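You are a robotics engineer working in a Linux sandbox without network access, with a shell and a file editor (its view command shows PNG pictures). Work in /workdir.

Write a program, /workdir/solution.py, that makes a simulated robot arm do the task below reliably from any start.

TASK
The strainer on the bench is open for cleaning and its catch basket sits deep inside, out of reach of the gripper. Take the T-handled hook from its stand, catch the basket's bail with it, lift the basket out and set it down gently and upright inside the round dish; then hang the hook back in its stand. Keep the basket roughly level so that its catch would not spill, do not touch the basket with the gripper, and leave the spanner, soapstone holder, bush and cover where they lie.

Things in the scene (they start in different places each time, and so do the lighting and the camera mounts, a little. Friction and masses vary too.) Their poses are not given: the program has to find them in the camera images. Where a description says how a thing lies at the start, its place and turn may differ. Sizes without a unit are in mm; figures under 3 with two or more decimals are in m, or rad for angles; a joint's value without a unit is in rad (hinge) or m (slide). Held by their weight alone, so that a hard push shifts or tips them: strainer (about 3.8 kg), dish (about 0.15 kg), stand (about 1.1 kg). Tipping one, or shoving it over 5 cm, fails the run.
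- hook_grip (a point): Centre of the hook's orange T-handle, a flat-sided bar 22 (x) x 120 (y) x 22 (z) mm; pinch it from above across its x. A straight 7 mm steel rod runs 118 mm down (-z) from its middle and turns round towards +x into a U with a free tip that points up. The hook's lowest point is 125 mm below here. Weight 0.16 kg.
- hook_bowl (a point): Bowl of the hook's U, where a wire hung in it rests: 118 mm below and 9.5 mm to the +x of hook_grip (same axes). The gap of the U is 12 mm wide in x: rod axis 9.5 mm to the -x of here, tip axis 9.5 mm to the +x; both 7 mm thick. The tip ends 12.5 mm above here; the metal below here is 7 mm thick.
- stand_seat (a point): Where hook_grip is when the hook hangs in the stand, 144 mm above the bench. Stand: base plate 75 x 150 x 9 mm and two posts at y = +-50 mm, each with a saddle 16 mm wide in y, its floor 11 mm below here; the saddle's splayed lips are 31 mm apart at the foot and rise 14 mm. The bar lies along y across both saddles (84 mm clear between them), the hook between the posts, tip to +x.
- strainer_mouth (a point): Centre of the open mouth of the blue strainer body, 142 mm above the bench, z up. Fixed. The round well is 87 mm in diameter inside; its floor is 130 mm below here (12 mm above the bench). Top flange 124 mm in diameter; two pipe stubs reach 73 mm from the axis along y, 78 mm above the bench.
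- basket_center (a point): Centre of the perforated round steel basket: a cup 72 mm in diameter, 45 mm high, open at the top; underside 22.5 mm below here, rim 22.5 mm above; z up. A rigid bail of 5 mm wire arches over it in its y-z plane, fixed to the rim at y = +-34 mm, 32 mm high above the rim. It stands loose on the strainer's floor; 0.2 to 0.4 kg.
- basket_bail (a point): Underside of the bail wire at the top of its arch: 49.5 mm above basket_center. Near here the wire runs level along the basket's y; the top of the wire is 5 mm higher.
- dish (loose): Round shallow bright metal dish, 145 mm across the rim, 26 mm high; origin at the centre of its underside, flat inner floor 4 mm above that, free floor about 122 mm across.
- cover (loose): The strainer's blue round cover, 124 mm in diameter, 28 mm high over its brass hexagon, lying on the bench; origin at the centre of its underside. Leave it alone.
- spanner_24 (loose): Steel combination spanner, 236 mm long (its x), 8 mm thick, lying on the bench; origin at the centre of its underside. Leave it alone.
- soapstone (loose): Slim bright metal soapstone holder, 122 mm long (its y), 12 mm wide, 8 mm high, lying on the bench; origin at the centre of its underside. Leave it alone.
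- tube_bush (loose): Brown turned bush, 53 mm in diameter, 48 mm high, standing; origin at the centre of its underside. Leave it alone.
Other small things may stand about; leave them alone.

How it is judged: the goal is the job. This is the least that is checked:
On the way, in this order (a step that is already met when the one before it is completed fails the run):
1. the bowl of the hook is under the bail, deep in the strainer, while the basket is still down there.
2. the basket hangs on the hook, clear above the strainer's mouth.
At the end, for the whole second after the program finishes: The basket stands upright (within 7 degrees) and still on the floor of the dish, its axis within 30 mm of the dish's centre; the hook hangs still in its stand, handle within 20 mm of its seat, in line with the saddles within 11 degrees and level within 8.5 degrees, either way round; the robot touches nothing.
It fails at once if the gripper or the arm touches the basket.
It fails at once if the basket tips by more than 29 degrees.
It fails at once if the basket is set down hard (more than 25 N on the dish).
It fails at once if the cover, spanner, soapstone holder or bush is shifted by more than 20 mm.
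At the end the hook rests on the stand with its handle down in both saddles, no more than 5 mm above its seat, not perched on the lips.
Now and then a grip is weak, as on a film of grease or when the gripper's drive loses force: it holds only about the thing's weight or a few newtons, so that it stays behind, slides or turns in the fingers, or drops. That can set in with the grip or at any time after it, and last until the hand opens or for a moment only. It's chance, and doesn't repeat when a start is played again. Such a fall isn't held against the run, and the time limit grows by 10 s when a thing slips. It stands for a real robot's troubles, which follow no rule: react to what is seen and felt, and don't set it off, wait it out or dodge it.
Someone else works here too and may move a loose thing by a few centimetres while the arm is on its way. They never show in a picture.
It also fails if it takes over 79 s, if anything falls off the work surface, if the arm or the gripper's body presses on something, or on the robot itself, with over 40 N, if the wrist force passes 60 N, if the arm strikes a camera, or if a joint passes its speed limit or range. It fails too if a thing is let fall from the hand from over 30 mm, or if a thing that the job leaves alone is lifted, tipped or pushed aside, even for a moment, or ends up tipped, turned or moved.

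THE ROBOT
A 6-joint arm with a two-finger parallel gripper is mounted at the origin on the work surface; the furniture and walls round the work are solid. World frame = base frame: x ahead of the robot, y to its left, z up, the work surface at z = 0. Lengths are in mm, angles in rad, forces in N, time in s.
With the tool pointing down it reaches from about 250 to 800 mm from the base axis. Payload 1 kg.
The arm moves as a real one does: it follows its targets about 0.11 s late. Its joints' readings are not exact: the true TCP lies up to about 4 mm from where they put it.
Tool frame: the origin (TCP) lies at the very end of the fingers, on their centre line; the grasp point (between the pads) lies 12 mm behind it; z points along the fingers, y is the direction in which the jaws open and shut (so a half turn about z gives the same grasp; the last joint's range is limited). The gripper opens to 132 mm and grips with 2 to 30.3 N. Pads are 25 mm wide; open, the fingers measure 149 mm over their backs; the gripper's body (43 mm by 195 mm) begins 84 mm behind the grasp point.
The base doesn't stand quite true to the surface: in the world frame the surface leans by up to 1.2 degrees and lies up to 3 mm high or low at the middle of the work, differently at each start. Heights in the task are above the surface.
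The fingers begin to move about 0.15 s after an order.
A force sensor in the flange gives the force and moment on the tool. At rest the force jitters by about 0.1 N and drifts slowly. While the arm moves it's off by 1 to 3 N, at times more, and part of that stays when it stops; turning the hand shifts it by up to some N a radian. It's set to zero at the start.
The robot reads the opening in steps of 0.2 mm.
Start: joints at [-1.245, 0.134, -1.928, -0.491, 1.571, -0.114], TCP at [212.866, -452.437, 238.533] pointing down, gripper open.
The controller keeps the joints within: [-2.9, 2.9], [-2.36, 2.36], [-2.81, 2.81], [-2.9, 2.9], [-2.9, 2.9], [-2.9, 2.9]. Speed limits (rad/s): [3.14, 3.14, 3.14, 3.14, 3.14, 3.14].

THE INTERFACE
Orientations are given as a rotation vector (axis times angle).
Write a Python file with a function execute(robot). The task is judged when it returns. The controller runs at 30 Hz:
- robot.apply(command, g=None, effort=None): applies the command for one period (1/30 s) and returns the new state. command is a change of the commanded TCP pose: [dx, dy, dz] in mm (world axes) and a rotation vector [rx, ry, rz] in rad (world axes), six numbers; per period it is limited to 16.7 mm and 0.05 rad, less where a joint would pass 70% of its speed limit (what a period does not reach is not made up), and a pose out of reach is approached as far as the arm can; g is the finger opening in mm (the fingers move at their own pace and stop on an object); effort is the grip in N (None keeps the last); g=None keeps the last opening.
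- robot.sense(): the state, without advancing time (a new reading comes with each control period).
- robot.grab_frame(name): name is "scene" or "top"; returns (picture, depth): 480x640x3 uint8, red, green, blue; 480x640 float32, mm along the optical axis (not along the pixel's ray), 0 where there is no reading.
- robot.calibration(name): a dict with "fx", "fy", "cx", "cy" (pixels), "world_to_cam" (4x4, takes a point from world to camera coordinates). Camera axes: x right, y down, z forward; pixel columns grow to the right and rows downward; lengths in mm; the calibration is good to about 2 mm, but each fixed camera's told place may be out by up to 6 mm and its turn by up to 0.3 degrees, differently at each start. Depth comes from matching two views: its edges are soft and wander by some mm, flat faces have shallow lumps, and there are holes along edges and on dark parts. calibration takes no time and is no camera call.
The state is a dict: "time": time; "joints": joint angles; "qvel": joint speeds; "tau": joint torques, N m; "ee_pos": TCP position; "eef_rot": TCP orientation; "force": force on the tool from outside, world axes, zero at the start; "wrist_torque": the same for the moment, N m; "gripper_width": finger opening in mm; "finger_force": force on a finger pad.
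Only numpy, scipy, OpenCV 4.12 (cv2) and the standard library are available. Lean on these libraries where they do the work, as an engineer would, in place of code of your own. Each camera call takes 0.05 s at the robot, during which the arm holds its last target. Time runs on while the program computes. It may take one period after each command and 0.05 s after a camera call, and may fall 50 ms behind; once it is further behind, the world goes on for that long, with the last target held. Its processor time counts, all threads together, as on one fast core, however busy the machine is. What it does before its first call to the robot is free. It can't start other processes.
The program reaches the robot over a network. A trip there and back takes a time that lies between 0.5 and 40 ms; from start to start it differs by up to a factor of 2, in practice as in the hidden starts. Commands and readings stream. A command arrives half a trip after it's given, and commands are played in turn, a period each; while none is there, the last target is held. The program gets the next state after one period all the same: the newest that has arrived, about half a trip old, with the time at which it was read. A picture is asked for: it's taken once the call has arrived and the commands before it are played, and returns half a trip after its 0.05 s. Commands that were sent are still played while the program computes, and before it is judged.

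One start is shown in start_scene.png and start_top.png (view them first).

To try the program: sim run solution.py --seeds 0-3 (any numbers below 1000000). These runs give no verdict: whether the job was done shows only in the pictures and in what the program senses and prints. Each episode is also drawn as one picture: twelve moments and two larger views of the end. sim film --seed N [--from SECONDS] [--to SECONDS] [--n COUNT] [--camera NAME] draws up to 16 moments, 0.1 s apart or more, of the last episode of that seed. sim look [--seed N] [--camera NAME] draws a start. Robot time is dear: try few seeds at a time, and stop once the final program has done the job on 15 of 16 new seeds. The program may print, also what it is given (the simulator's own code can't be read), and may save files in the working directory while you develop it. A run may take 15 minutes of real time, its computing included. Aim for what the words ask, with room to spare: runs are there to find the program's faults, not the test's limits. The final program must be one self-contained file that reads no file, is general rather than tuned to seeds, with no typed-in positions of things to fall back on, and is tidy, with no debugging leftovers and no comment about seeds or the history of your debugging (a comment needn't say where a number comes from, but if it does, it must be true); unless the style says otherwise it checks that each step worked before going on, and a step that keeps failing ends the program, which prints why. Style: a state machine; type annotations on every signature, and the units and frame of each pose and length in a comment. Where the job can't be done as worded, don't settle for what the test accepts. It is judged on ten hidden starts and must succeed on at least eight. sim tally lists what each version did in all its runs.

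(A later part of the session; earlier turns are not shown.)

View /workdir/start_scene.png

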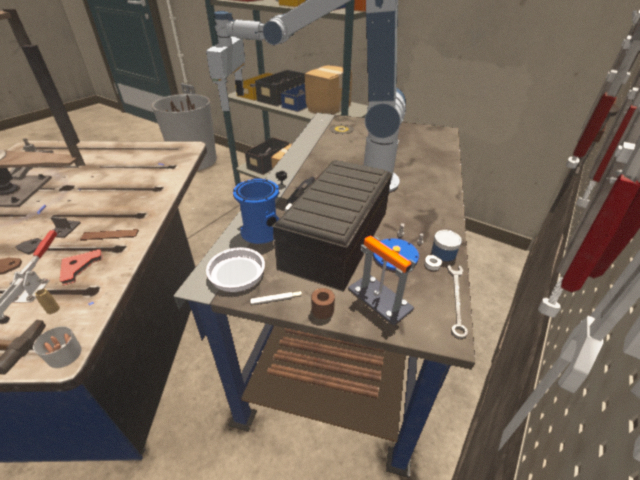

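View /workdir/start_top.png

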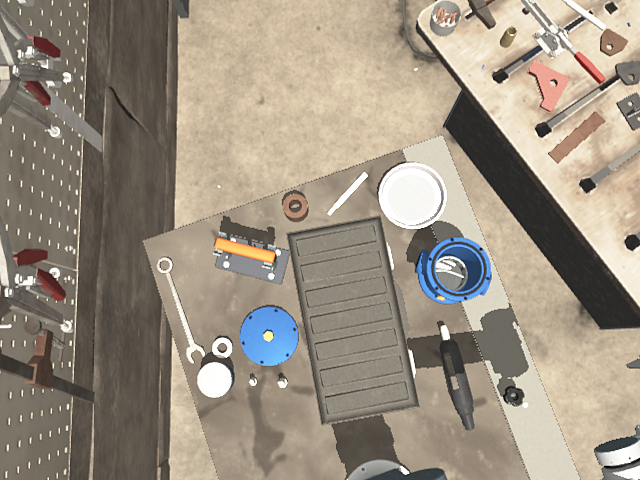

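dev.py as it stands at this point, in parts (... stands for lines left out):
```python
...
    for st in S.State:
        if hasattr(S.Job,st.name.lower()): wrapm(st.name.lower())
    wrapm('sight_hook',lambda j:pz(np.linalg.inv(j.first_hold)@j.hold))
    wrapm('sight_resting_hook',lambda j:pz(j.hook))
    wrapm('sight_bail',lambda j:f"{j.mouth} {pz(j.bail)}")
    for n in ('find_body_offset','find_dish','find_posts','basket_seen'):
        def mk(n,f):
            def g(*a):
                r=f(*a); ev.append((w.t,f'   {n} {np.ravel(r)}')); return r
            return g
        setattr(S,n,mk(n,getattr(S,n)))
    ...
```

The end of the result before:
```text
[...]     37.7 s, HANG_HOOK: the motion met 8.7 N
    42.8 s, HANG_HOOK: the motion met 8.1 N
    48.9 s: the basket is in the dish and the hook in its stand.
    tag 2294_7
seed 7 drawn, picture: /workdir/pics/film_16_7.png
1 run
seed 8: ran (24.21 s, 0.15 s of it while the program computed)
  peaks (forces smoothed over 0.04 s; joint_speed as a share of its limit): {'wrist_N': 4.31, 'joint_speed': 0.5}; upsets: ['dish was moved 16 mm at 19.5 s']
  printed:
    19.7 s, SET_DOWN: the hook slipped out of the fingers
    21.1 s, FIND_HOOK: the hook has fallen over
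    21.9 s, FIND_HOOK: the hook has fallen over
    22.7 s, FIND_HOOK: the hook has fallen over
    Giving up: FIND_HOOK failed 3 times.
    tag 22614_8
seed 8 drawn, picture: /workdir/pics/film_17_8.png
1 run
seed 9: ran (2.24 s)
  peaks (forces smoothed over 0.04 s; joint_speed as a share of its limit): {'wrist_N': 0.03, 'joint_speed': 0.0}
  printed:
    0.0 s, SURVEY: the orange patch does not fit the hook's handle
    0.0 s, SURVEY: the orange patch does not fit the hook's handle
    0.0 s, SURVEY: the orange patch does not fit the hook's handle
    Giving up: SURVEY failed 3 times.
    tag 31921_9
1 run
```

```bash
cd /workdir; cat runs/2294_7/ev.txt runs/22614_8/ev.txt; python3 pl.py 2294_7; python3 - <<'E'
from rp import *
F=[pickle.load(open(f'runs/31921_9/f{i}.pkl','rb')) for i in range(2)]; d=pickle.load(open('runs/31921_9/log.pkl','rb'))
r=[]
for f in F:
    v=S.View([(f[2],f[3])],d['lenses'][f[1]],d['poses'][f[1]]); v.place(S.level_bench(v)@v.pose); g=S.guess_handle([v]); print(g[:3,3]); r.append(crop(v,g[:3,3],[(S.handle_outline(v,g),(0,255,0))],50,450))
    u=v.project(g[:3,3]).astype(int); print(v.colour[u[1]-9:u[1]+9,u[0]].T)
d,L=looks('22614_8'); t,V,tool,st=L[-1]
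r+= [crop(v,tool[:3,3]*(1,1,0)+(0,0,60),[],70,450) for v in V]
cv2.imwrite('b.png',np.hstack(r))
E
```

View /workdir/b.png

View /workdir/a.png

View /workdir/pics/film_17_8.png

```text
  0.0 survey
  0.0    sight_resting_hook [529.4 305.  144. ] [ 0.   0.  22.8]
  0.0    find_posts [553.8 260.5  94.5 516.9 352.3  94.8]
  0.0    find_dish [ 462. -176.    4.]
  0.0 take_hook
  3.4    find_body_offset [1.1 0.6 3.2]
  3.4    sight_resting_hook [531.6 306.2 145.8] [-4.6  0.2 27.8]
  3.4    find_posts [556.4 261.6  92.8 517.5 352.   93.8]
  6.1 lift_hook
  7.5    sight_hook [-2.6  0.8 -3.2] [ 0.  0. -0.]
  7.5    sight_bail [615.7 -89.  142. ] [615.5 -90.1  84. ] [  0.   0. -26.]
  7.5 enter_well
  9.6    sight_hook [ 2.5 -0.6  2.5] [ 0.  0. -0.]
 11.8 catch_bail
 12.8 lift_basket
 14.6 find_hook
 15.8    sight_resting_hook [605.  -83.5 152.7] [  0.    0.  -28.8]
 15.8 take_hook
 17.3    find_body_offset [-1.5 -1.1 -0.6]
 17.3    sight_resting_hook [605.  -83.5 152.7] [  0.    0.  -28.8]
 20.0 catch_bail
 21.3 lift_basket
 23.9    sight_hook [ 1.2 -1.7  2.5] [ 0.  0. -0.]
 23.9    basket_seen [ True]
 23.9 set_down
 26.9    sight_hook [ 0.8 -3.3 -6.2] [ 0.  0. -0.]
 26.9    find_dish [ 460. -178.    4.]
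 27.9    find_dish [ 460. -180.    4.]
 29.2    find_dish [ 462. -178.    4.]
 29.2 unhook
 32.0    basket_seen [ True]
 32.0 hang_hook
 34.6    sight_hook [ 0.9 -0.8 -7.1] [ 0.  0. -0.]
 34.6    find_posts [554.3 260.9  93.6 517.2 351.9  94.8]
 36.0    sight_hook [ 2.3 -1.1 -6.4] [ 0.  0. -0.]
 36.0    find_posts [553.1 260.2  96.5 518.2 353.2  91.7]
 37.7 hang_hook
 39.5    sight_hook [ 1.1 -1.  -7. ] [ 0.  0. -0.]
 39.5    find_posts [557.4 261.   93.4 517.5 351.5  93.8]
 41.0    sight_hook [ 2.4 -0.9 -6.6] [ 0.  0. -0.]
 41.0    find_posts [557.8 260.8  97.4 518.3 351.6  94.5]
 42.8 hang_hook
 44.6    sight_hook [ 1.  -1.1 -7.1] [ 0.  0. -0.]
 44.6    find_posts [556.1 262.2  97.3 516.8 351.9  92. ]
 46.0    sight_hook [ 2.4 -1.2 -6.5] [-0.  0. -0.]
 46.0    find_posts [559.2 261.6  93.1 516.8 351.4  93.5]
 47.9 check
 48.9    sight_resting_hook [531.6 306.2 144. ] [ 0.   0.  27.8]
  0.0 survey
  0.0    sight_resting_hook [519.9 286.4 144. ] [  0.    0.  -12.1]
  0.0    find_posts [515.3 243.3  95.  538.4 340.4  91.4]
  0.0    find_dish [ 610. -110.    4.]
  0.0 take_hook
  3.3    find_body_offset [ 4.3 -1.9  2.3]
  3.3    sight_resting_hook [519.9 286.4 144. ] [  0.    0.  -12.1]
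  3.3    find_posts [517.2 242.9  94.9 538.9 340.5  93.6]
  5.8 lift_hook
  7.2    sight_hook [-1.2  0.  -0.5] [0. 0. 0.]
  7.2    sight_bail [ 419.7 -191.9  142. ] [ 418.5 -192.6   84. ] [ 0.  0. 22.]
  7.2 enter_well
  9.6    sight_hook [-3.7 -2.9 -0. ] [0. 0. 0.]
 11.8 catch_bail
 12.8 lift_basket
 15.5    sight_hook [-3.7 -3.4  1. ] [0. 0. 0.]
 15.5    basket_seen [ True]
 15.5 set_down
 18.7    sight_hook [-2.3 -3.3  0.9] [0. 0. 0.]
 18.7    find_dish [ 610. -112.    4.]
 19.7 find_hook
 21.1    sight_resting_hook [ 517.1 -141.3   14.8] [ 7.6  0.  21.2]
 21.1 find_hook
 21.9    sight_resting_hook [ 517.1 -141.3   14.7] [ 7.8  0.2 21.1]
 21.9 find_hook
 22.7    sight_resting_hook [ 517.4 -141.1   14.9] [ 7.4  0.1 21.5]
[455.1 311.7 138.8]
[[255. 255. 255. 255. 255. 255. 255. 255. 255. 255. 255. 211. 134. 142. 152. 152. 150. 154.]
 [176. 247. 255. 252. 251. 251. 251. 252. 253. 243. 182.  94. 104. 151. 152. 153. 151. 155.]
 [ 95. 128. 156. 155. 153. 154. 155. 155. 153. 131.  92.  42.  99. 157. 158. 156. 154. 157.]]
[453.  325.2 141.6]
[[249. 255. 255. 255. 255. 255. 255. 255. 252. 244. 239. 235. 225. 188. 142. 122. 111. 105.]
 [218. 212. 213. 221. 225. 227. 225. 184. 133. 110. 106. 104. 101. 100. 119. 127. 135. 142.]
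 [183. 100.   0.   0.   0.   0.   0.   0.   0.   0.   0.   0.  14.  62. 115. 142. 174. 207.]]
```

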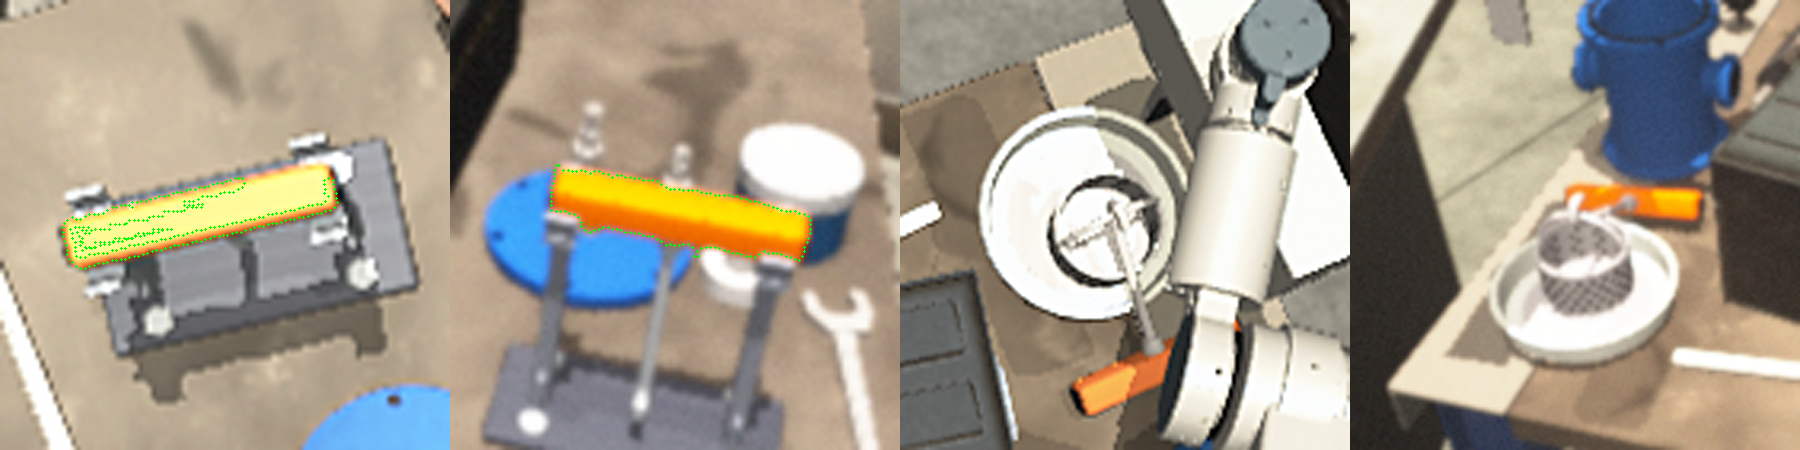

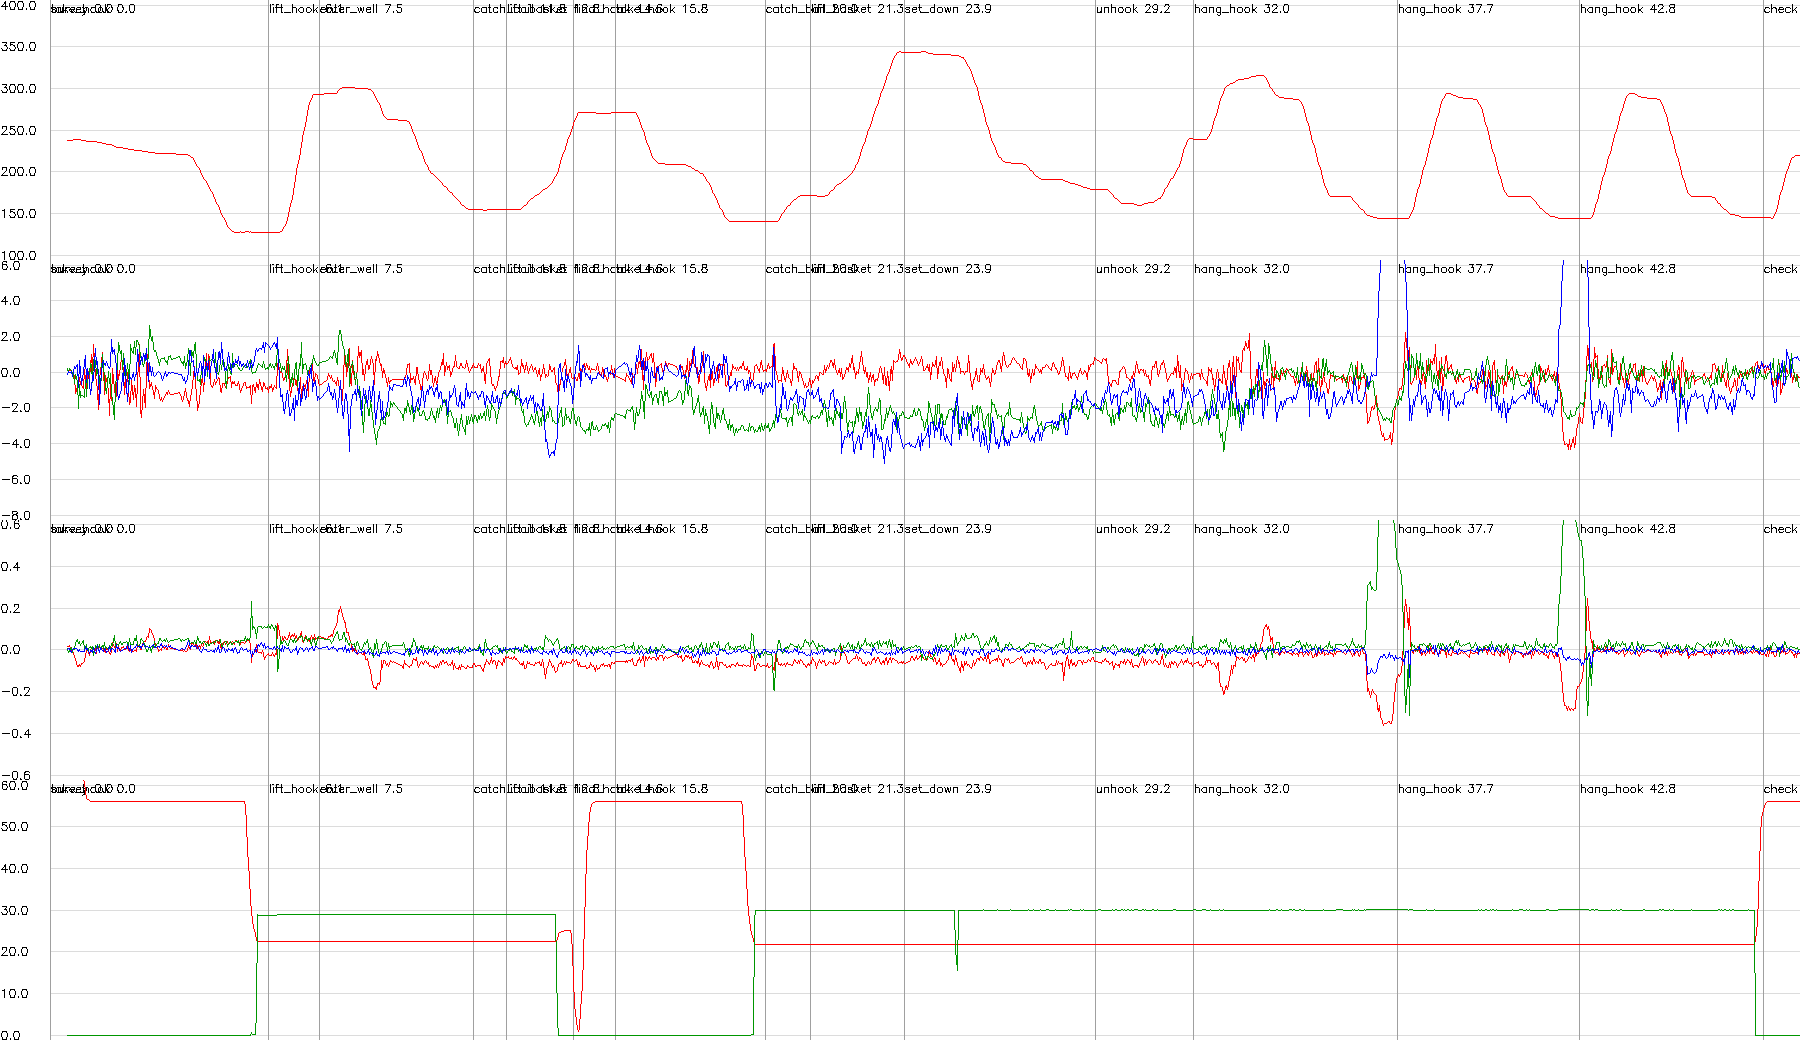

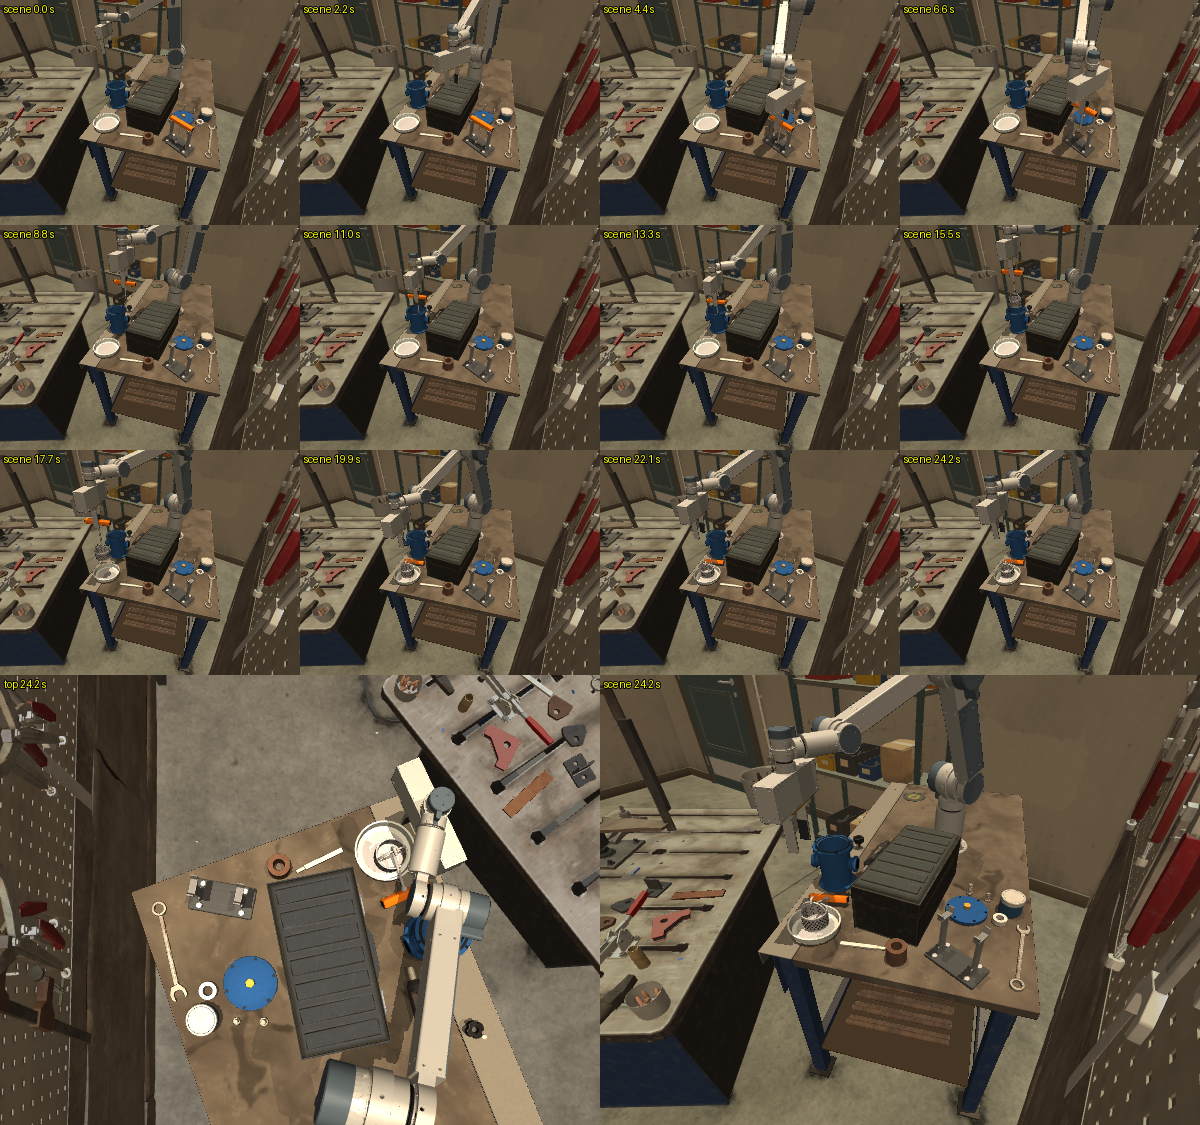

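```bash
cd /workdir; python3 - <<'E'
s=open('solution.py').read()
def rep(a,b):
    global s
    assert s.count(a)==1,(s.count(a),a); s=s.replace(a,b)
def between(a,b,new):
    global s
    i=s.index(a); j=s.index(b,i); s=s[:i]+new+s[j:]

between("class StepFailed(","# ------",'''class State(Enum):
    SURVEY = auto()
    TAKE_HOOK = auto()
    LIFT_HOOK = auto()
    ENTER_WELL = auto()
    CATCH_BAIL = auto()
    LIFT_BASKET = auto()
    SET_DOWN = auto()
    UNHOOK = auto()
    HANG_HOOK = auto()
    CHECK = auto()
    BACK_OUT = auto()
    FIND_HOOK = auto()
    DONE = auto()


class StepFailed(Exception):
    """A step did not have the effect it was meant to have; it may name the state that mends that."""

    def __init__(self, reason: str, remedy: Optional[State] = None) -> None:
        super().__init__(reason)
        self.remedy = remedy


''')
between("class HookLost(","def wrist_angle(","")
rep('raise HookLost("the hook slipped out of the fingers")','raise StepFailed("the hook slipped out of the fingers", State.FIND_HOOK)')
s=s.replace("raise HookLost(","raise StepFailed(").replace("raise Blocked(","raise StepFailed(").replace("Raises Blocked, after","Fails, after")
rep('''                for back in steps[:done][::-1][:8]:
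                    self.tick(-back)
                self.settle()
''','''                recent = steps[:done, :3].sum(0) - steps[:max(done - 8, 0), :3].sum(0)
                for _ in range(8):
                    self.tick(np.r_[-recent * max(1.0, 3.0 / (np.linalg.norm(recent) + 1e-6)) / 8, 0, 0, 0])
                self.settle()
''')
rep("recent = steps[:done, :3].sum(0) - steps[:max(done - 8, 0), :3].sum(0)","recent = steps[max(done - 8, 0):done, :3].sum(0)")

rep('''    def redness(self) -> Array:
        """Red minus blue: high on the orange handle, well below zero on blue paint."""
        return self.colour[..., 0] - self.colour[..., 2]
''','''
def redness(colour: Array) -> Array:
    """Red minus blue: high on the handle, negative on blue paint; raised where glare turns orange to yellow."""
    red, green, blue = np.moveaxis(colour, -1, 0)
    return red - blue + np.clip((green - 230) / 20, 0, 1) * (green - blue)
''')
s=s.replace("view.redness()","redness(view.colour)").replace("view.colour[window][..., 0] - view.colour[window][..., 2]","redness(view.colour[window])")
between("def fit_handle(","def face_tip(",'''def outline_errors(outlines: Sequence[tuple[View, Array]], hook: Array) -> Array:
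    """Signed distances (pixels) of outlines from the handle's silhouette at a hook pose (mm, bench)."""
    corners = transform(hook, HANDLE_CORNERS)
    errors = []
    for view, outline in outlines:
        pixels = view.project(corners)
        hull = pixels[cv2.convexHull(pixels.astype(np.float32), returnPoints=False)[:, 0]]
        normals = (np.roll(hull, -1, axis=0) - hull)[:, ::-1] * (1, -1)
        normals /= np.linalg.norm(normals, axis=1, keepdims=True) + 1e-9
        errors.append(np.max(outline @ normals.T - np.sum(hull * normals, axis=1), axis=1))
    return np.concatenate(errors)


def fit_handle(views: Sequence[View], guess: Array, free: Sequence[int] = (X, Y, Z, PITCH, YAW)) -> Array:
    """Hook pose (mm, bench) whose handle fits the orange outlines; only the free motions leave the guess."""
    outlines = [(view, handle_outline(view, guess)) for view in views]
    if sum(len(outline) for _, outline in outlines) < 60:
        raise StepFailed("the hook's handle is not where it was expected")

    def moved(amounts: Array) -> Array:
        """The guess after the free motions (mm, hook frame; turns as measured at the handle's ends)."""
        change = np.zeros(5)
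        change[list(free)] = amounts
        turn = cv2.Rodrigues(np.array([change[PITCH], 0.0, change[YAW]]) / HANDLE_HALF[1])[0]
        return guess @ make_pose(change[:3], turn)

    amounts = np.zeros(len(free))
    for loss, scale in (("cauchy", 3.0), ("arctan", 0.9)):  # the second ignores edges where the handle is hidden
        amounts = optimize.least_squares(lambda a: np.r_[outline_errors(outlines, moved(a)), 0.05 * a], amounts,
                                         loss=loss, f_scale=scale, xtol=1e-3, ftol=1e-4, max_nfev=25).x
    if np.mean(np.abs(outline_errors(outlines, moved(amounts))) < 1.3) < 0.4:
        raise StepFailed("the orange patch does not fit the hook's handle")
    return moved(amounts)


def find_resting_hook(views: Sequence[View], known: Array) -> Array:
    """Pose (mm, bench) of the hook at rest, its tip to the same side as in the pose last known (mm, bench).

    A partly hidden handle fits several poses, so the known pose, and next a level one at the height
    of the seat, is preferred as long as it explains the outlines about as well as the best.
    """
    guess = guess_handle(views)
    if guess[:3, 0] @ known[:3, 0] < 0:
        guess = guess @ upright((0, 0, 0), np.pi)
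    free = fit_handle(views, fit_handle(views, guess))
    poses = [known, free]
    if abs(free[2, 3] - SEAT_Z) < 6:
        with suppress(StepFailed):
            poses.insert(1, fit_handle(views, upright((*free[:2, 3], SEAT_Z), yaw_of(free)), (X, Y, YAW)))
    outlines = [(view, handle_outline(view, free)) for view in views]
    shares = [np.mean(np.abs(outline_errors(outlines, pose)) < 1.0) for pose in poses]
    return next(pose for pose, share in zip(poses, shares) if share > max(shares) - 0.1)


''')
rep("from dataclasses import dataclass\n","from contextlib import suppress\n")
between("def basket_seen(","class Cameras",'''def basket_seen(views: Sequence[View], underside: Array) -> bool:
    """Whether the basket's cup is seen standing or hanging with its underside at a point (mm, bench)."""
    middle = underside + (0, 0, RIM_HEIGHT - 5)
    return sum(int(view.within(middle, (45, 45, 12)).sum()) for view in views) > 120


def find_basket_in_dish(top: View, dish: Array) -> Optional[Array]:
    """Centre (xy; mm, bench) of a basket's rim standing level in the dish (mm, bench); None if there is none."""
    points = top.points[top.within(dish + (0, 0, RIM_HEIGHT - 6), (62, 62, 12))].astype(float)
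    if len(points) < 80:
        return None
    centre = fit_circle(points, RIM_RADIUS - 3, points.mean(0))
    spokes = points[:, :2] - centre
    ring = spokes[np.abs(np.linalg.norm(spokes, axis=1) - RIM_RADIUS + 3) < 5]
    sectors = np.histogram(np.arctan2(ring[:, 1], ring[:, 0]), 12, (-np.pi, np.pi))[0]
    return centre if np.count_nonzero(sectors) >= 9 else None


''')
i=s.index("# ---------------------------------------------------------------- the job")
s=s[:i]+'''# ---------------------------------------------------------------- the job

OPEN = 56.0  # finger gap round the handle, mm
GRIP_DEPTH = 30.0  # how far the fingertips reach below the handle's centre, mm
SHALLOW_DEPTH = 8.5  # the same where the handle lies on something, mm
BESIDE_ROD = 22.0  # how far along its handle a fallen hook is gripped, mm
CLEARANCE = 25.0  # over things passed on the way, mm
TIP_DROP = TIP_ABOVE_BOWL + 8.0  # bowl below the wire while the tip passes under it, mm
SIDESTEP = 23.0  # bowl beside the wire while the hook passes it vertically, mm
LOWERING_GAPS = (36.0, 9.0, -3.0)  # basket above the dish's floor at each look (last: hook unloaded), mm
DISH_TOLERANCE = 9.0  # shift of the dish that is followed, mm
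MAX_FAILURES = 4  # per state


def hook_at(bail: Array, beside: float, below: float) -> Array:
    """Hook pose (mm, bench) with its bowl some mm to the -x of, and some mm below, a bail pose (mm, bench)."""
    return bail @ upright(np.array([-beside, 0.0, -below]) - BOWL, 0.0)


def at_height(pose: Array, z: float) -> Array:
    """The pose (mm, bench) moved vertically to height z (mm)."""
    return shifted(pose, (0, 0, z - pose[2, 3]))


class Job:
    """The state machine: each state's method does one step, checks it and returns the next state."""

    def __init__(self, robot: Any) -> None:
        self.arm, self.cameras = Arm(robot), Cameras(robot)
        self.home = np.eye(4)  # the tool at the start, out of both cameras' way; mm, bench
        self.hook = np.eye(4)  # the hook where it was last seen at rest; mm, bench
        self.seat = np.eye(4)  # the hook hanging in its stand; mm, bench
        self.posts = np.zeros((2, 3))  # the stand's posts as seen together with that seat; mm, bench
        self.bail = np.eye(4)  # underside of the bail's crown, x the way the hook's tip points; mm, bench
        self.mouth = np.zeros(3)  # centre of the strainer's mouth; mm, bench
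        self.dish = np.zeros(3)  # centre of the dish's floor; mm, bench
        self.clutter = np.zeros((0, 3))  # points on the taller things on the bench; mm, bench
        self.hold = np.eye(4)  # the held hook as last seen; mm, tool
        self.first_hold = np.eye(4)  # the held hook as it was gripped; mm, tool
        self.fallen = False  # the hook lies on its side, or is held that way
        self.delivered = False  # the basket stands in the dish

    def run(self) -> None:
        """Step through the states until the job is done or one of them keeps failing."""
        steps: dict[State, tuple[Callable[[], State], State]] = {  # what to do, and where to go if it fails
            State.SURVEY: (self.survey, State.SURVEY),
            State.TAKE_HOOK: (self.take_hook, State.FIND_HOOK),
            State.LIFT_HOOK: (self.lift_hook, State.LIFT_HOOK),
            State.ENTER_WELL: (self.enter_well, State.LIFT_HOOK),
            State.CATCH_BAIL: (self.catch_bail, State.BACK_OUT),
            State.LIFT_BASKET: (self.lift_basket, State.CATCH_BAIL),
            State.SET_DOWN: (self.set_down, State.SET_DOWN),
            State.UNHOOK: (self.unhook, State.UNHOOK),
            State.HANG_HOOK: (self.hang_hook, State.HANG_HOOK),
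            State.CHECK: (self.check, State.CHECK),
            State.BACK_OUT: (self.back_out, State.BACK_OUT),
            State.FIND_HOOK: (self.find_hook, State.FIND_HOOK),
        }
        failures = dict.fromkeys(steps, 0)
        state = State.SURVEY
        while state is not State.DONE:
            step, fallback = steps[state]
            try:
                state = step()
            except StepFailed as failure:
                failures[state] += 1
                print(f"{self.arm.state['time']:.1f} s, {state.name}: {failure}.")
                if failures[state] >= MAX_FAILURES:
                    print(f"Giving up: {state.name} failed {MAX_FAILURES} times.")
                    return
                state = failure.remedy or fallback
        print(f"{self.arm.state['time']:.1f} s: the basket is in the dish and the hook in its stand.")

    # ---- planning and moving

    def held_hook(self) -> Array:
        """Pose of the hook in the fingers (mm, bench)."""
        return self.arm.tool() @ self.hold

    def bail_in_dish(self) -> Array:
        """Pose (mm, bench) of the bail's crown once the basket stands in the middle of the dish."""
        return upright(self.dish + (0, 0, BAIL_HEIGHT), yaw_of(self.bail))

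    def in_strainer(self, hook: Array) -> bool:
        """Whether a hook at this pose (mm, bench) reaches into the well."""
        return bool(np.linalg.norm(hook[:2, 3] - self.mouth[:2]) < WELL_RADIUS + 10 and hook[2, 3] > MOUTH_Z)

    def free_height(self, start: Array, end: Array, radius: float) -> float:
        """Height (mm) that clears everything within a radius (mm) of the way between two poses (mm, bench)."""
        way, points = end[:2, 3] - start[:2, 3], self.clutter[:, :2] - start[:2, 3]
        share = np.clip(points @ way / (way @ way + 1e-6), 0, 1)
        heights = self.clutter[np.linalg.norm(points - share[:, None] * way, axis=1) < radius, 2]
        return float(np.sort(np.r_[heights, np.full(20, MOUTH_Z)])[-20]) + CLEARANCE

    def wrist_cost(self, tool: Array) -> float:
        """How far the hand must turn (rad) to a tool pose (mm, bench); large near the wrist's limit."""
        turn = abs(pose_to_vector(tool)[5] - pose_to_vector(self.arm.tool())[5])
        return turn + (10.0 if abs(wrist_angle(tool)) > WRIST_RANGE else 0.0)

    def has_room(self, tool: Array) -> bool:
        """Whether the gripper's body, and the wrist above it, stay clear of things at a tool pose (mm, bench)."""
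        x, y, z = transform(np.linalg.inv(tool), self.clutter).T
        return np.sum((np.abs(x) < BODY_HALF[0] + 8) & (np.abs(y) < BODY_HALF[1] + 8) & (z < BODY_BOTTOM + 8)) < 10

    def grasp_pose(self) -> Array:
        """Tool pose (mm, bench) that pinches the resting hook across its handle."""
        depth = SHALLOW_DEPTH if self.fallen or self.in_strainer(self.hook) else GRIP_DEPTH
        turns = [(Rotation.from_euler("z", side * np.pi / 2) * POINT_DOWN).as_matrix() for side in (-1, 1)]
        places = (-BESIDE_ROD, BESIDE_ROD) if self.fallen else (0.0,)
        grasps = [self.hook @ make_pose((0, y, -depth), turn) for y in places for turn in turns]
        grasps = [grasp for grasp in grasps if self.has_room(grasp)]
        if not grasps:
            raise StepFailed("there is no room for the gripper where the hook lies")
        return min(grasps, key=self.wrist_cost)

    def carry(self, legs: Sequence[tuple[Array, float]], ramp: float = 0.4, limit: float = 20.0) -> None:
        """Like Arm.move, with the legs' poses (mm, bench) those of the held hook."""
        self.arm.move([(pose @ np.linalg.inv(self.hold), speed) for pose, speed in legs], ramp, limit)

    def travel(self, goal: Array) -> None:
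        """Take the empty hook over the clutter to a pose (mm, bench)."""
        start = self.held_hook()
        z = self.free_height(start, goal, 50.0) + HOOK_DEPTH
        legs = [(at_height(start, max(z, start[2, 3])), BRISK), (at_height(goal, z), FAST), (goal, BRISK)]
        self.carry(legs, ramp=0.5)

    def withdraw(self) -> tuple[View, View]:
        """Take the empty hand out of the cameras' way and look."""
        start = self.arm.tool()
        z = max(self.free_height(start, self.home, 80.0) + CLEARANCE, self.home[2, 3], start[2, 3])
        self.arm.move([(at_height(start, z), BRISK), (at_height(self.home, z), FAST)], ramp=0.5)
        return self.cameras.look(2)

    def leave_bail(self, bail: Array, beside: float) -> None:
        """Drop the tip below the wire of a bail (pose: mm, bench), step some mm aside and rise past it."""
        clear = hook_at(bail, beside, TIP_DROP)
        self.carry([(at_height(self.held_hook(), clear[2, 3]), SLOW), (clear, SLOW)], ramp=0.25, limit=8.0)
        self.carry([(shifted(clear, (0, 0, 40)), 1.5 * SLOW), (shifted(clear, (0, 0, 80)), BRISK)], ramp=0.25, limit=8.0)

    def sidestep_in_well(self) -> float:
        """How far (mm) beside the wire the bowl passes with as much room to the wall as to the wire."""
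        off_centre = (self.bail[:3, 3] - self.mouth) @ self.bail[:3, 0]
        return min(SIDESTEP - 1, SIDESTEP + off_centre / 2)

    # ---- looking

    def sight_hook(self, views: Sequence[View]) -> None:
        """Measure where the hook sits in the fingers, which also takes out the arm's error at this place."""
        expected = self.held_hook()
        try:
            seen = fit_handle(views, expected, (X, Y, Z, PITCH))
        except StepFailed:
            rough = np.linalg.inv(expected) @ guess_handle(views)
            pitch = Rotation.from_euler("x", wrap(np.arctan2(rough[2, 1], rough[1, 1]), np.pi)).as_matrix()
            seen = fit_handle(views, expected @ make_pose(rough[:3, 3], pitch), (X, Y, Z, PITCH))
        # Pitch shows poorly when the side camera looks along the handle.
        sight_line = expected[:3, 3] - self.cameras.poses["scene"][:3, 3]
        broadside = abs(np.cos(np.arctan2(sight_line[1], sight_line[0]) - yaw_of(expected)))
        if abs(seen[:3, 1] @ expected[:3, 2]) < np.radians(2.5) / max(broadside, 0.35):
            seen = fit_handle(views, make_pose(seen[:3, 3], expected[:3, :3]), (X, Y, Z))
        self.hold = np.linalg.inv(self.arm.tool()) @ seen

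    def require_firm_grip(self) -> None:
        """Fail, so that the hook is hung up and gripped afresh, if the grip has lost force or has slipped."""
        change = np.linalg.inv(self.first_hold) @ self.hold
        if self.arm.grip_is_weak() or np.abs(change[1:3, 3]).max() > 9 or abs(change[2, 1]) > np.radians(4):
            raise StepFailed("the grip on the hook is not firm", State.HANG_HOOK)

    def sight_bail(self, top: View) -> None:
        """Find the strainer and the bail, and choose the side from which the hook comes."""
        self.mouth = find_mouth(top)
        bail = find_bail(top, self.mouth)
        sides = (bail, bail @ upright((0, 0, 0), np.pi))
        self.bail = min(sides, key=lambda side: self.wrist_cost(side @ np.linalg.inv(self.hold)))

    def sight_stand(self, scene: View) -> None:
        """Move the seat along with the stand's posts if those are no longer where they were."""
        posts = find_posts(scene, self.seat)
        if np.linalg.norm((posts - self.posts)[:, :2], axis=1).max() > 6:
            now, then = (np.arctan2(*(pair[1] - pair[0])[1::-1]) for pair in (posts, self.posts))
            motion = upright((0, 0, 0), wrap(now - then))
            motion[:2, 3] = (posts.mean(0) - transform(motion, self.posts.mean(0)))[:2]
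            self.seat, self.posts = motion @ self.seat, posts

    def hook_is_seated(self) -> bool:
        """Whether the resting hook lies down in the saddles, in line with them."""
        error = np.linalg.inv(self.seat) @ self.hook
        return bool(abs(error[2, 3]) < 3 and np.linalg.norm(error[:2, 3]) < 12
                    and abs(error[1, 1]) > np.cos(np.radians(6)))

    # ---- states

    def survey(self) -> State:
        """Register the cameras and find the hook, the stand, the strainer and the dish."""
        top, scene, self.arm.bench = self.cameras.register()
        self.home = self.arm.tool()
        hook = find_resting_hook((top, scene), self.hook)
        self.seat = self.hook = face_tip((top, scene), upright((*hook[:2, 3], SEAT_Z), yaw_of(hook)))
        self.posts = find_posts(scene, self.seat)
        self.mouth = find_mouth(top)
        self.dish = find_dish(top, (400.0, 0.0), 520.0)
        self.clutter = top.points[top.in_reach(80, self.home[2, 3] - 10)][::2].astype(float)
        return State.TAKE_HOOK

    def take_hook(self) -> State:
        """Hover over the handle, correct the arm against the cameras there, and grip."""
        self.arm.opening = OPEN
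        start, grasp = self.arm.tool(), self.grasp_pose()
        # Seen corner-on, the gripper's body shows the side camera three faces.
        sight_line = np.arctan2(*(grasp[:2, 3] - self.cameras.poses["scene"][:2, 3])[::-1])
        corner_on = yaw_of(grasp) + wrap(sight_line + np.pi / 4 - yaw_of(grasp), np.pi / 2)
        z = max(self.free_height(start, grasp, 80.0) + CLEARANCE, self.hook[2, 3] + 60)
        hover = make_pose((*grasp[:2, 3], z), (Rotation.from_euler("z", corner_on) * POINT_DOWN).as_matrix())
        self.arm.move([(at_height(start, max(z, start[2, 3])), BRISK), (hover, FAST)], ramp=0.5)
        top, scene = self.cameras.look(2)
        self.arm.bench = self.arm.bench @ upright(-find_body_offset(scene, self.arm.tool()), 0.0)
        seated = self.hook_is_seated()
        self.hook = find_resting_hook((top, scene), self.hook)
        if seated and not self.hook_is_seated():
            self.sight_stand(scene)
        grasp = self.grasp_pose()
        above = grasp @ upright((0, 0, -GRIP_DEPTH - 35), 0.0)
        self.arm.move([(at_height(above, max(above[2, 3], z - 40)), BRISK)])
        self.arm.move([(above, BRISK), (grasp, 2 * SLOW)], ramp=0.3, limit=7.0)
        self.arm.close_on_handle()
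        self.first_hold = self.hold = np.linalg.inv(self.arm.tool()) @ self.hook
        from_bail = np.linalg.inv(self.bail) @ self.hook
        behind_wire = from_bail[0, 3] < 0 and from_bail[0, 0] > 0 and self.hook[2, 3] < MOUTH_Z + 20
        return State.CATCH_BAIL if self.in_strainer(self.hook) and behind_wire else State.LIFT_HOOK

    def lift_hook(self) -> State:
        """Raise the hook clear of everything, check that it sits as it was gripped, and find the bail."""
        start = self.held_hook()
        z = self.free_height(start, upright(self.mouth, 0.0), 50.0) + HOOK_DEPTH
        self.carry([(shifted(start, (0, 0, 15)), 1.5 * SLOW), (at_height(start, z), 1.5 * BRISK)], limit=12.0)
        if self.delivered or self.fallen:
            return State.HANG_HOOK
        if self.in_strainer(start):
            self.travel(at_height(self.seat, z))
        top, scene = self.cameras.look(2)
        self.sight_hook((top, scene))
        self.require_firm_grip()
        self.sight_bail(top)
        return State.ENTER_WELL

    def enter_well(self) -> State:
        """Lower the hook between the bail and the wall until its tip is below the wire."""
        entry = hook_at(self.bail, self.sidestep_in_well(), TIP_DROP)
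        self.travel(at_height(entry, MOUTH_Z + HOOK_DEPTH + 15))
        top, scene = self.cameras.look(2)
        self.sight_hook((top, scene))
        self.require_firm_grip()
        if np.linalg.norm(find_mouth(top) - self.mouth) > 4:
            raise StepFailed("the strainer has moved")
        self.carry([(at_height(entry, MOUTH_Z + HOOK_DEPTH + 8), BRISK), (shifted(entry, (0, 0, 48)), 2.5 * SLOW),
                    (entry, SLOW)], ramp=0.3, limit=5.0)
        return State.CATCH_BAIL

    def catch_bail(self) -> State:
        """Bring the bowl under the wire."""
        self.sight_hook(self.cameras.look())
        under = hook_at(self.bail, -0.5, TIP_DROP)
        self.carry([(at_height(self.held_hook(), under[2, 3]), SLOW), (under, SLOW)], ramp=0.25, limit=6.0)
        return State.LIFT_BASKET

    def lift_basket(self) -> State:
        """Take up the basket, draw it out along the well's axis and check that it hangs on the hook."""
        centred = hook_at(upright((*self.mouth[:2], self.bail[2, 3]), yaw_of(self.bail)), 0.0, -15.0)
        z = self.free_height(centred, upright(self.dish, 0.0), RIM_RADIUS + 10) + BAIL_HEIGHT - BOWL[2]
        self.carry([(hook_at(self.bail, 0.0, -3.0), 0.7 * SLOW), (centred, SLOW), (at_height(centred, z), 0.8 * BRISK)],
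                   limit=12.0)
        views = self.cameras.look()
        self.sight_hook(views)
        if not basket_seen(views, transform(self.held_hook(), BOWL) - (0, 0, BAIL_HEIGHT)):
            raise StepFailed("the hook came up empty", State.LIFT_HOOK)
        self.carry([(at_height(centred, z), SLOW)], ramp=0.25)
        return State.SET_DOWN

    def set_down(self) -> State:
        """Let the basket down in stages, looking at the dish each time and following it if it has moved."""
        start, hover = self.held_hook(), hook_at(self.bail_in_dish(), 0.0, -LOWERING_GAPS[0])
        over = at_height(hover, max(start[2, 3], hover[2, 3]))
        self.carry([(at_height(start, over[2, 3]), SLOW), (over, BRISK), (hover, BRISK)], ramp=0.8, limit=8.0)
        for gap in LOWERING_GAPS:
            if gap < LOWERING_GAPS[0]:
                self.carry([(hook_at(self.bail_in_dish(), 0.0, -gap), SLOW if gap > 0 else CREEP)], ramp=0.25, limit=9.0)
            top, scene = self.cameras.look()
            self.sight_hook((top, scene))
            dish = find_dish(top, self.dish, 80.0)
            moved = np.linalg.norm(dish - self.dish) > DISH_TOLERANCE
            if moved or gap == LOWERING_GAPS[0]:
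                self.dish = dish
            if moved:
                raise StepFailed("the dish has moved")
        return State.UNHOOK

    def unhook(self) -> State:
        """Free the hook from the bail and check that the basket stayed in the dish."""
        self.leave_bail(self.bail_in_dish(), SIDESTEP)
        views = self.cameras.look()
        self.sight_hook(views)
        if not basket_seen(views, self.dish):
            raise StepFailed("the basket did not stay in the dish", State.SET_DOWN)
        self.delivered = True
        return State.HANG_HOOK

    def hang_hook(self) -> State:
        """Lower the handle into the saddles, looking at hook and stand on the way, and let go."""
        seats = (self.seat, self.seat @ upright((0, 0, 0), np.pi))
        self.seat = min(seats, key=lambda seat: self.wrist_cost(seat @ np.linalg.inv(self.hold)))
        self.posts = self.posts[np.argsort(self.posts @ self.seat[:3, 1])]
        self.travel(at_height(self.seat, SEAT_Z + HOOK_DEPTH + 20))
        for stages, ramp in (([(28.0, BRISK)], 0.4), ([(6.0, SLOW), (0.7, CREEP)], 0.25)):  # mm above the seat, mm/s
            top, scene = self.cameras.look(2)
            self.sight_hook((top, scene))
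            self.sight_stand(scene)
            legs = [(at_height(self.seat, SEAT_Z + gap), speed) for gap, speed in stages]
            self.carry([(at_height(self.seat, self.held_hook()[2, 3]), SLOW)] + legs, ramp, limit=7.0)
        self.arm.release(OPEN)
        if self.fallen:
            self.arm.wait(1.5)  # the rod swings down by its own weight
        self.hook = self.seat
        return State.CHECK

    def check(self) -> State:
        """Draw the hand away and check the hook in its stand and, once delivered, the basket in the dish."""
        top, scene = self.withdraw()
        self.hook = find_resting_hook((top, scene), self.hook)
        if self.fallen:
            self.hook, self.fallen = face_tip((top, scene), self.hook), False
        if not self.hook_is_seated():
            raise StepFailed("the hook is not down in its saddles", State.FIND_HOOK)
        if not self.delivered:
            return State.TAKE_HOOK
        self.dish = find_dish(top, self.dish, 80.0)
        basket = find_basket_in_dish(top, self.dish)
        if basket is None or np.linalg.norm(basket - self.dish[:2]) > 25:
            raise StepFailed("the basket does not stand in the middle of the dish")
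        return State.DONE

    def back_out(self) -> State:
        """Get the hook clear of the bail in the well, for a fresh attempt."""
        self.leave_bail(self.bail, self.sidestep_in_well())
        return State.LIFT_HOOK

    def find_hook(self) -> State:
        """After losing the hook, open the hand, draw it away and see where hook and basket have got to."""
        self.arm.release(OPEN)
        top, scene = self.withdraw()
        self.hook = find_resting_hook((top, scene), self.bail if self.in_strainer(self.held_hook()) else self.seat)
        self.dish = find_dish(top, self.dish, 80.0)
        self.delivered = self.delivered or find_basket_in_dish(top, self.dish) is not None
        in_stand = np.linalg.norm(self.hook[:3, 3] - self.seat[:3, 3]) < 35
        self.fallen = not in_stand and not self.in_strainer(self.hook)
        if self.fallen and self.delivered and np.linalg.norm(self.hook[:2, 3] - self.dish[:2]) < HOOK_DEPTH + 15:
            raise StepFailed("the hook has fallen against the basket and cannot be lifted without tipping it")
        return State.TAKE_HOOK


def execute(robot: Any) -> None:
    """Do the job."""
    cv2.setNumThreads(1)
    Job(robot).run()
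'''
rep("# Gripper body, mm in the tool frame: half sizes in x and y, and the z of its upper face.","# Gripper body, mm in the tool frame: half sizes in x and y, and the z of its lower and upper faces.")
rep("BODY_TOP = -174.0","BODY_BOTTOM, BODY_TOP = -96.0, -174.0")
open('solution.py','w').write(s)
s=open('dev.py').read()
s=s.replace("    wrapm('sight_resting_hook',lambda j:pz(j.hook))\n","").replace("'basket_seen')","'basket_seen','find_resting_hook','find_basket_in_dish')").replace("{np.ravel(r)}","{pz(r) if np.shape(r)==(4,4) else np.ravel(r)}")
open('dev.py','w').write(s)
E
cat > t7.py <<'E'
from rp import *
import os,sys
pz=lambda T:f"{T[:3,3]} {Ro.from_matrix(T[:3,:3]).as_euler('xyz',degrees=True)}"
for tag in ('35203','26747','98753','23942','25964','26579','31086','2294_7'):
    d,Ls=looks(tag); print(tag)
    h=S.find_resting_hook(Ls[0][1],np.eye(4)); print('  ',pz(h))
    for i in (1,-1): 
        k=S.find_resting_hook(Ls[i][1],h); print('  ',k is h,pz(k), '| if shifted 4:',pz(S.find_resting_hook(Ls[i][1],S.shifted(h,(0,0,4)))))
    dish=S.find_dish(Ls[0][1][0],(400,0),520); dd=S.find_dish(Ls[-1][1][0],dish,80); print('   basket',S.find_basket_in_dish(Ls[-1][1][0],dd)-dd[:2],S.find_basket_in_dish(Ls[0][1][0],dish))
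    print('   dishscore',[round(S.match_dish(V[0],dd,8,2)[1],1) for t,V,_,_ in Ls])
    print('   indish',[sum(int(v.within(dd+(0,0,40),(45,45,12)).sum()) for v in V) for t,V,_,_ in Ls])
    print('   onhook',[sum(int(v.within(T[:3,3]-9.5*T[:3,1]+(0,0,20-190+40),(45,45,12)).sum()) for v in V) for t,V,T,_ in Ls[1:]])
F=[pickle.load(open(f'runs/31921_9/f{i}.pkl','rb')) for i in range(2)]; d=pickle.load(open('runs/31921_9/log.pkl','rb'))
class R:
    def calibration(s,n): return d['lenses'][n]
    def grab_frame(s,n): return F[n=='scene'][2:4]
t,sc,b=S.Cameras(R()).register(); print(pz(S.find_resting_hook((t,sc),np.eye(4))), pz(S.find_bail(t,S.find_mouth(t))))
E
OMP_NUM_THREADS=1 python3 t7.py
```

```text
35203
   [477.2 316.2 144. ] [ 0.   0.  21.4]
   True [477.2 316.2 144. ] [ 0.   0.  21.4] | if shifted 4: [477.4 316.2 144. ] [ 0.   0.  21.4]
   True [477.2 316.2 144. ] [ 0.   0.  21.4] | if shifted 4: [476.3 317.  144. ] [ 0.  0. 22.]
   basket [-19.9   3.5] None
   dishscore [0.0, 0.0, 0.0, 0.7, 0.0, 1.1, 3.4, 4.7, 6.2, 6.9]
   indish [0, 0, 0, 0, 0, 290, 363, 567, 527, 528]
   onhook [50, 7, 584, 325, 387, 4, 94, 845, 52]
26747
   [459.9 281.1 144. ] [ 0.   0.  14.7]
   True [459.9 281.1 144. ] [ 0.   0.  14.7] | if shifted 4: [459.9 281.4 144. ] [ 0.   0.  14.8]
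   False [461.5 281.1 144. ] [ 0.  0. 12.] | if shifted 4: [461.5 281.1 144. ] [ 0.  0. 12.]
   basket [-1.3 -3. ] None
   dishscore [11.1, 11.4, 11.0, 9.0, 8.6, 10.8, 10.7, 10.6, 10.7, 11.5]
   indish [2, 6, 6, 29, 15, 231, 394, 402, 388, 417]
   onhook [55, 5, 644, 423, 251, 5, 49, 124, 46]
98753
   [530.4 323.4 144. ] [  0.    0.  -20.6]
   True [530.4 323.4 144. ] [  0.    0.  -20.6] | if shifted 4: [530.7 324.1 144. ] [  0.    0.  -20.7]
   True [530.4 323.4 144. ] [  0.    0.  -20.6] | if shifted 4: [530.1 323.3 144. ] [  0.    0.  -21.9]
   basket [-4.5 -6.4] None
   dishscore [11.0, 11.0, 9.7, 11.0, 10.4, 7.7, 2.3, 8.2, 10.0, 8.7]
   indish [0, 0, 0, 0, 0, 166, 324, 560, 563, 604]
   onhook [72, 6, 513, 316, 311, 2, 105, 499, 76]
23942
   [506.1 324.8 144. ] [  0.    0.  -16.8]
   True [506.1 324.8 144. ] [  0.    0.  -16.8] | if shifted 4: [506.4 325.  144. ] [  0.    0.  -17.2]
   False [505.5 324.7 144. ] [  0.    0.  -18.4] | if shifted 4: [505.5 324.7 144. ] [  0.    0.  -18.4]
   basket [-1.6 -2.1] None
   dishscore [11.5, 10.1, 10.8, 10.0, 9.9, 8.8, 8.2, 9.7, 9.7, 9.7]
   indish [4, 1, 5, 9, 25, 232, 487, 540, 554, 547]
   onhook [76, 14, 641, 454, 247, 2, 94, 229, 82]
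25964
   [473.1 336.2 144. ] [ 0.   0.  17.1]
   True [473.1 336.2 144. ] [ 0.   0.  17.1] | if shifted 4: [473.4 336.3 144. ] [ 0.  0. 17.]
   True [473.1 336.2 144. ] [ 0.   0.  17.1] | if shifted 4: [472.1 337.4 144. ] [ 0.   0.  17.6]
   basket [-1.3 -4.4] None
   dishscore [0.0, 0.0, 0.0, 0.0, 10.2, 9.0, 8.7, 10.8, 9.4, 10.1]
   indish [0, 0, 0, 0, 0, 291, 488, 584, 597, 564]
   onhook [35, 10, 467, 443, 445, 9, 86, 950, 40]
26579
   [474.8 278.1 144. ] [  0.    0.  -14.7]
   True [474.8 278.1 144. ] [  0.    0.  -14.7] | if shifted 4: [474.7 278.5 144. ] [  0.    0.  -14.8]
   True [474.8 278.1 144. ] [  0.    0.  -14.7] | if shifted 4: [474.9 278.  144. ] [  0.    0.  -14.8]
   basket [-0.8 -1.3] None
   dishscore [10.0, 9.8, 9.1, 9.5, 9.7, 8.1, 7.6, 9.1, 9.5, 9.3]
   indish [0, 2, 0, 23, 11, 298, 491, 522, 497, 511]
   onhook [73, 6, 663, 556, 358, 15, 89, 236, 68]
31086
   [466.3 292.5 144. ] [ 0.   0.  16.5]
   True [466.3 292.5 144. ] [ 0.   0.  16.5] | if shifted 4: [466.3 292.2 144. ] [ 0.   0.  16.1]
   True [466.3 292.5 144. ] [ 0.   0.  16.5] | if shifted 4: [466.2 291.1 144. ] [ 0.   0.  16.1]
   basket [  0.5 -10.2] None
   dishscore [11.2, 10.8, 11.3, 11.8, 10.8, 10.7, 11.2, 8.1, 8.5, 8.4]
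   indish [0, 0, 0, 0, 0, 394, 447, 558, 614, 546]
   onhook [43, 6, 632, 420, 441, 12, 68, 245, 52]
2294_7
   [529.5 305.  144. ] [ 0.   0.  22.8]
   True [529.5 305.  144. ] [ 0.   0.  22.8] | if shifted 4: [529.9 305.1 144. ] [ 0.   0.  22.5]
   False [531.8 307.7 144. ] [ 0.   0.  26.7] | if shifted 4: [531.8 307.7 144. ] [ 0.   0.  26.7]
   basket [-1.   3.5] None
   dishscore [11.7, 10.3, 10.4, 0.9, 2.5, 0.8, 7.6, 8.8, 8.7, 9.2, 8.5, 9.7, 9.2, 9.4, 9.5, 9.1, 10.5, 9.7]
   indish [0, 2, 6, 9, 17, 14, 8, 435, 240, 221, 267, 328, 382, 372, 309, 405, 360, 336]
   onhook [76, 12, 509, 493, 235, 157, 60, 88, 102, 4, 17, 100, 23, 112, 30, 107, 82]
[459.5 322.4 144. ] [ 0.   0.  13.8] [ 674.  -102.4   84. ] [ 0.  0. -4.]
```

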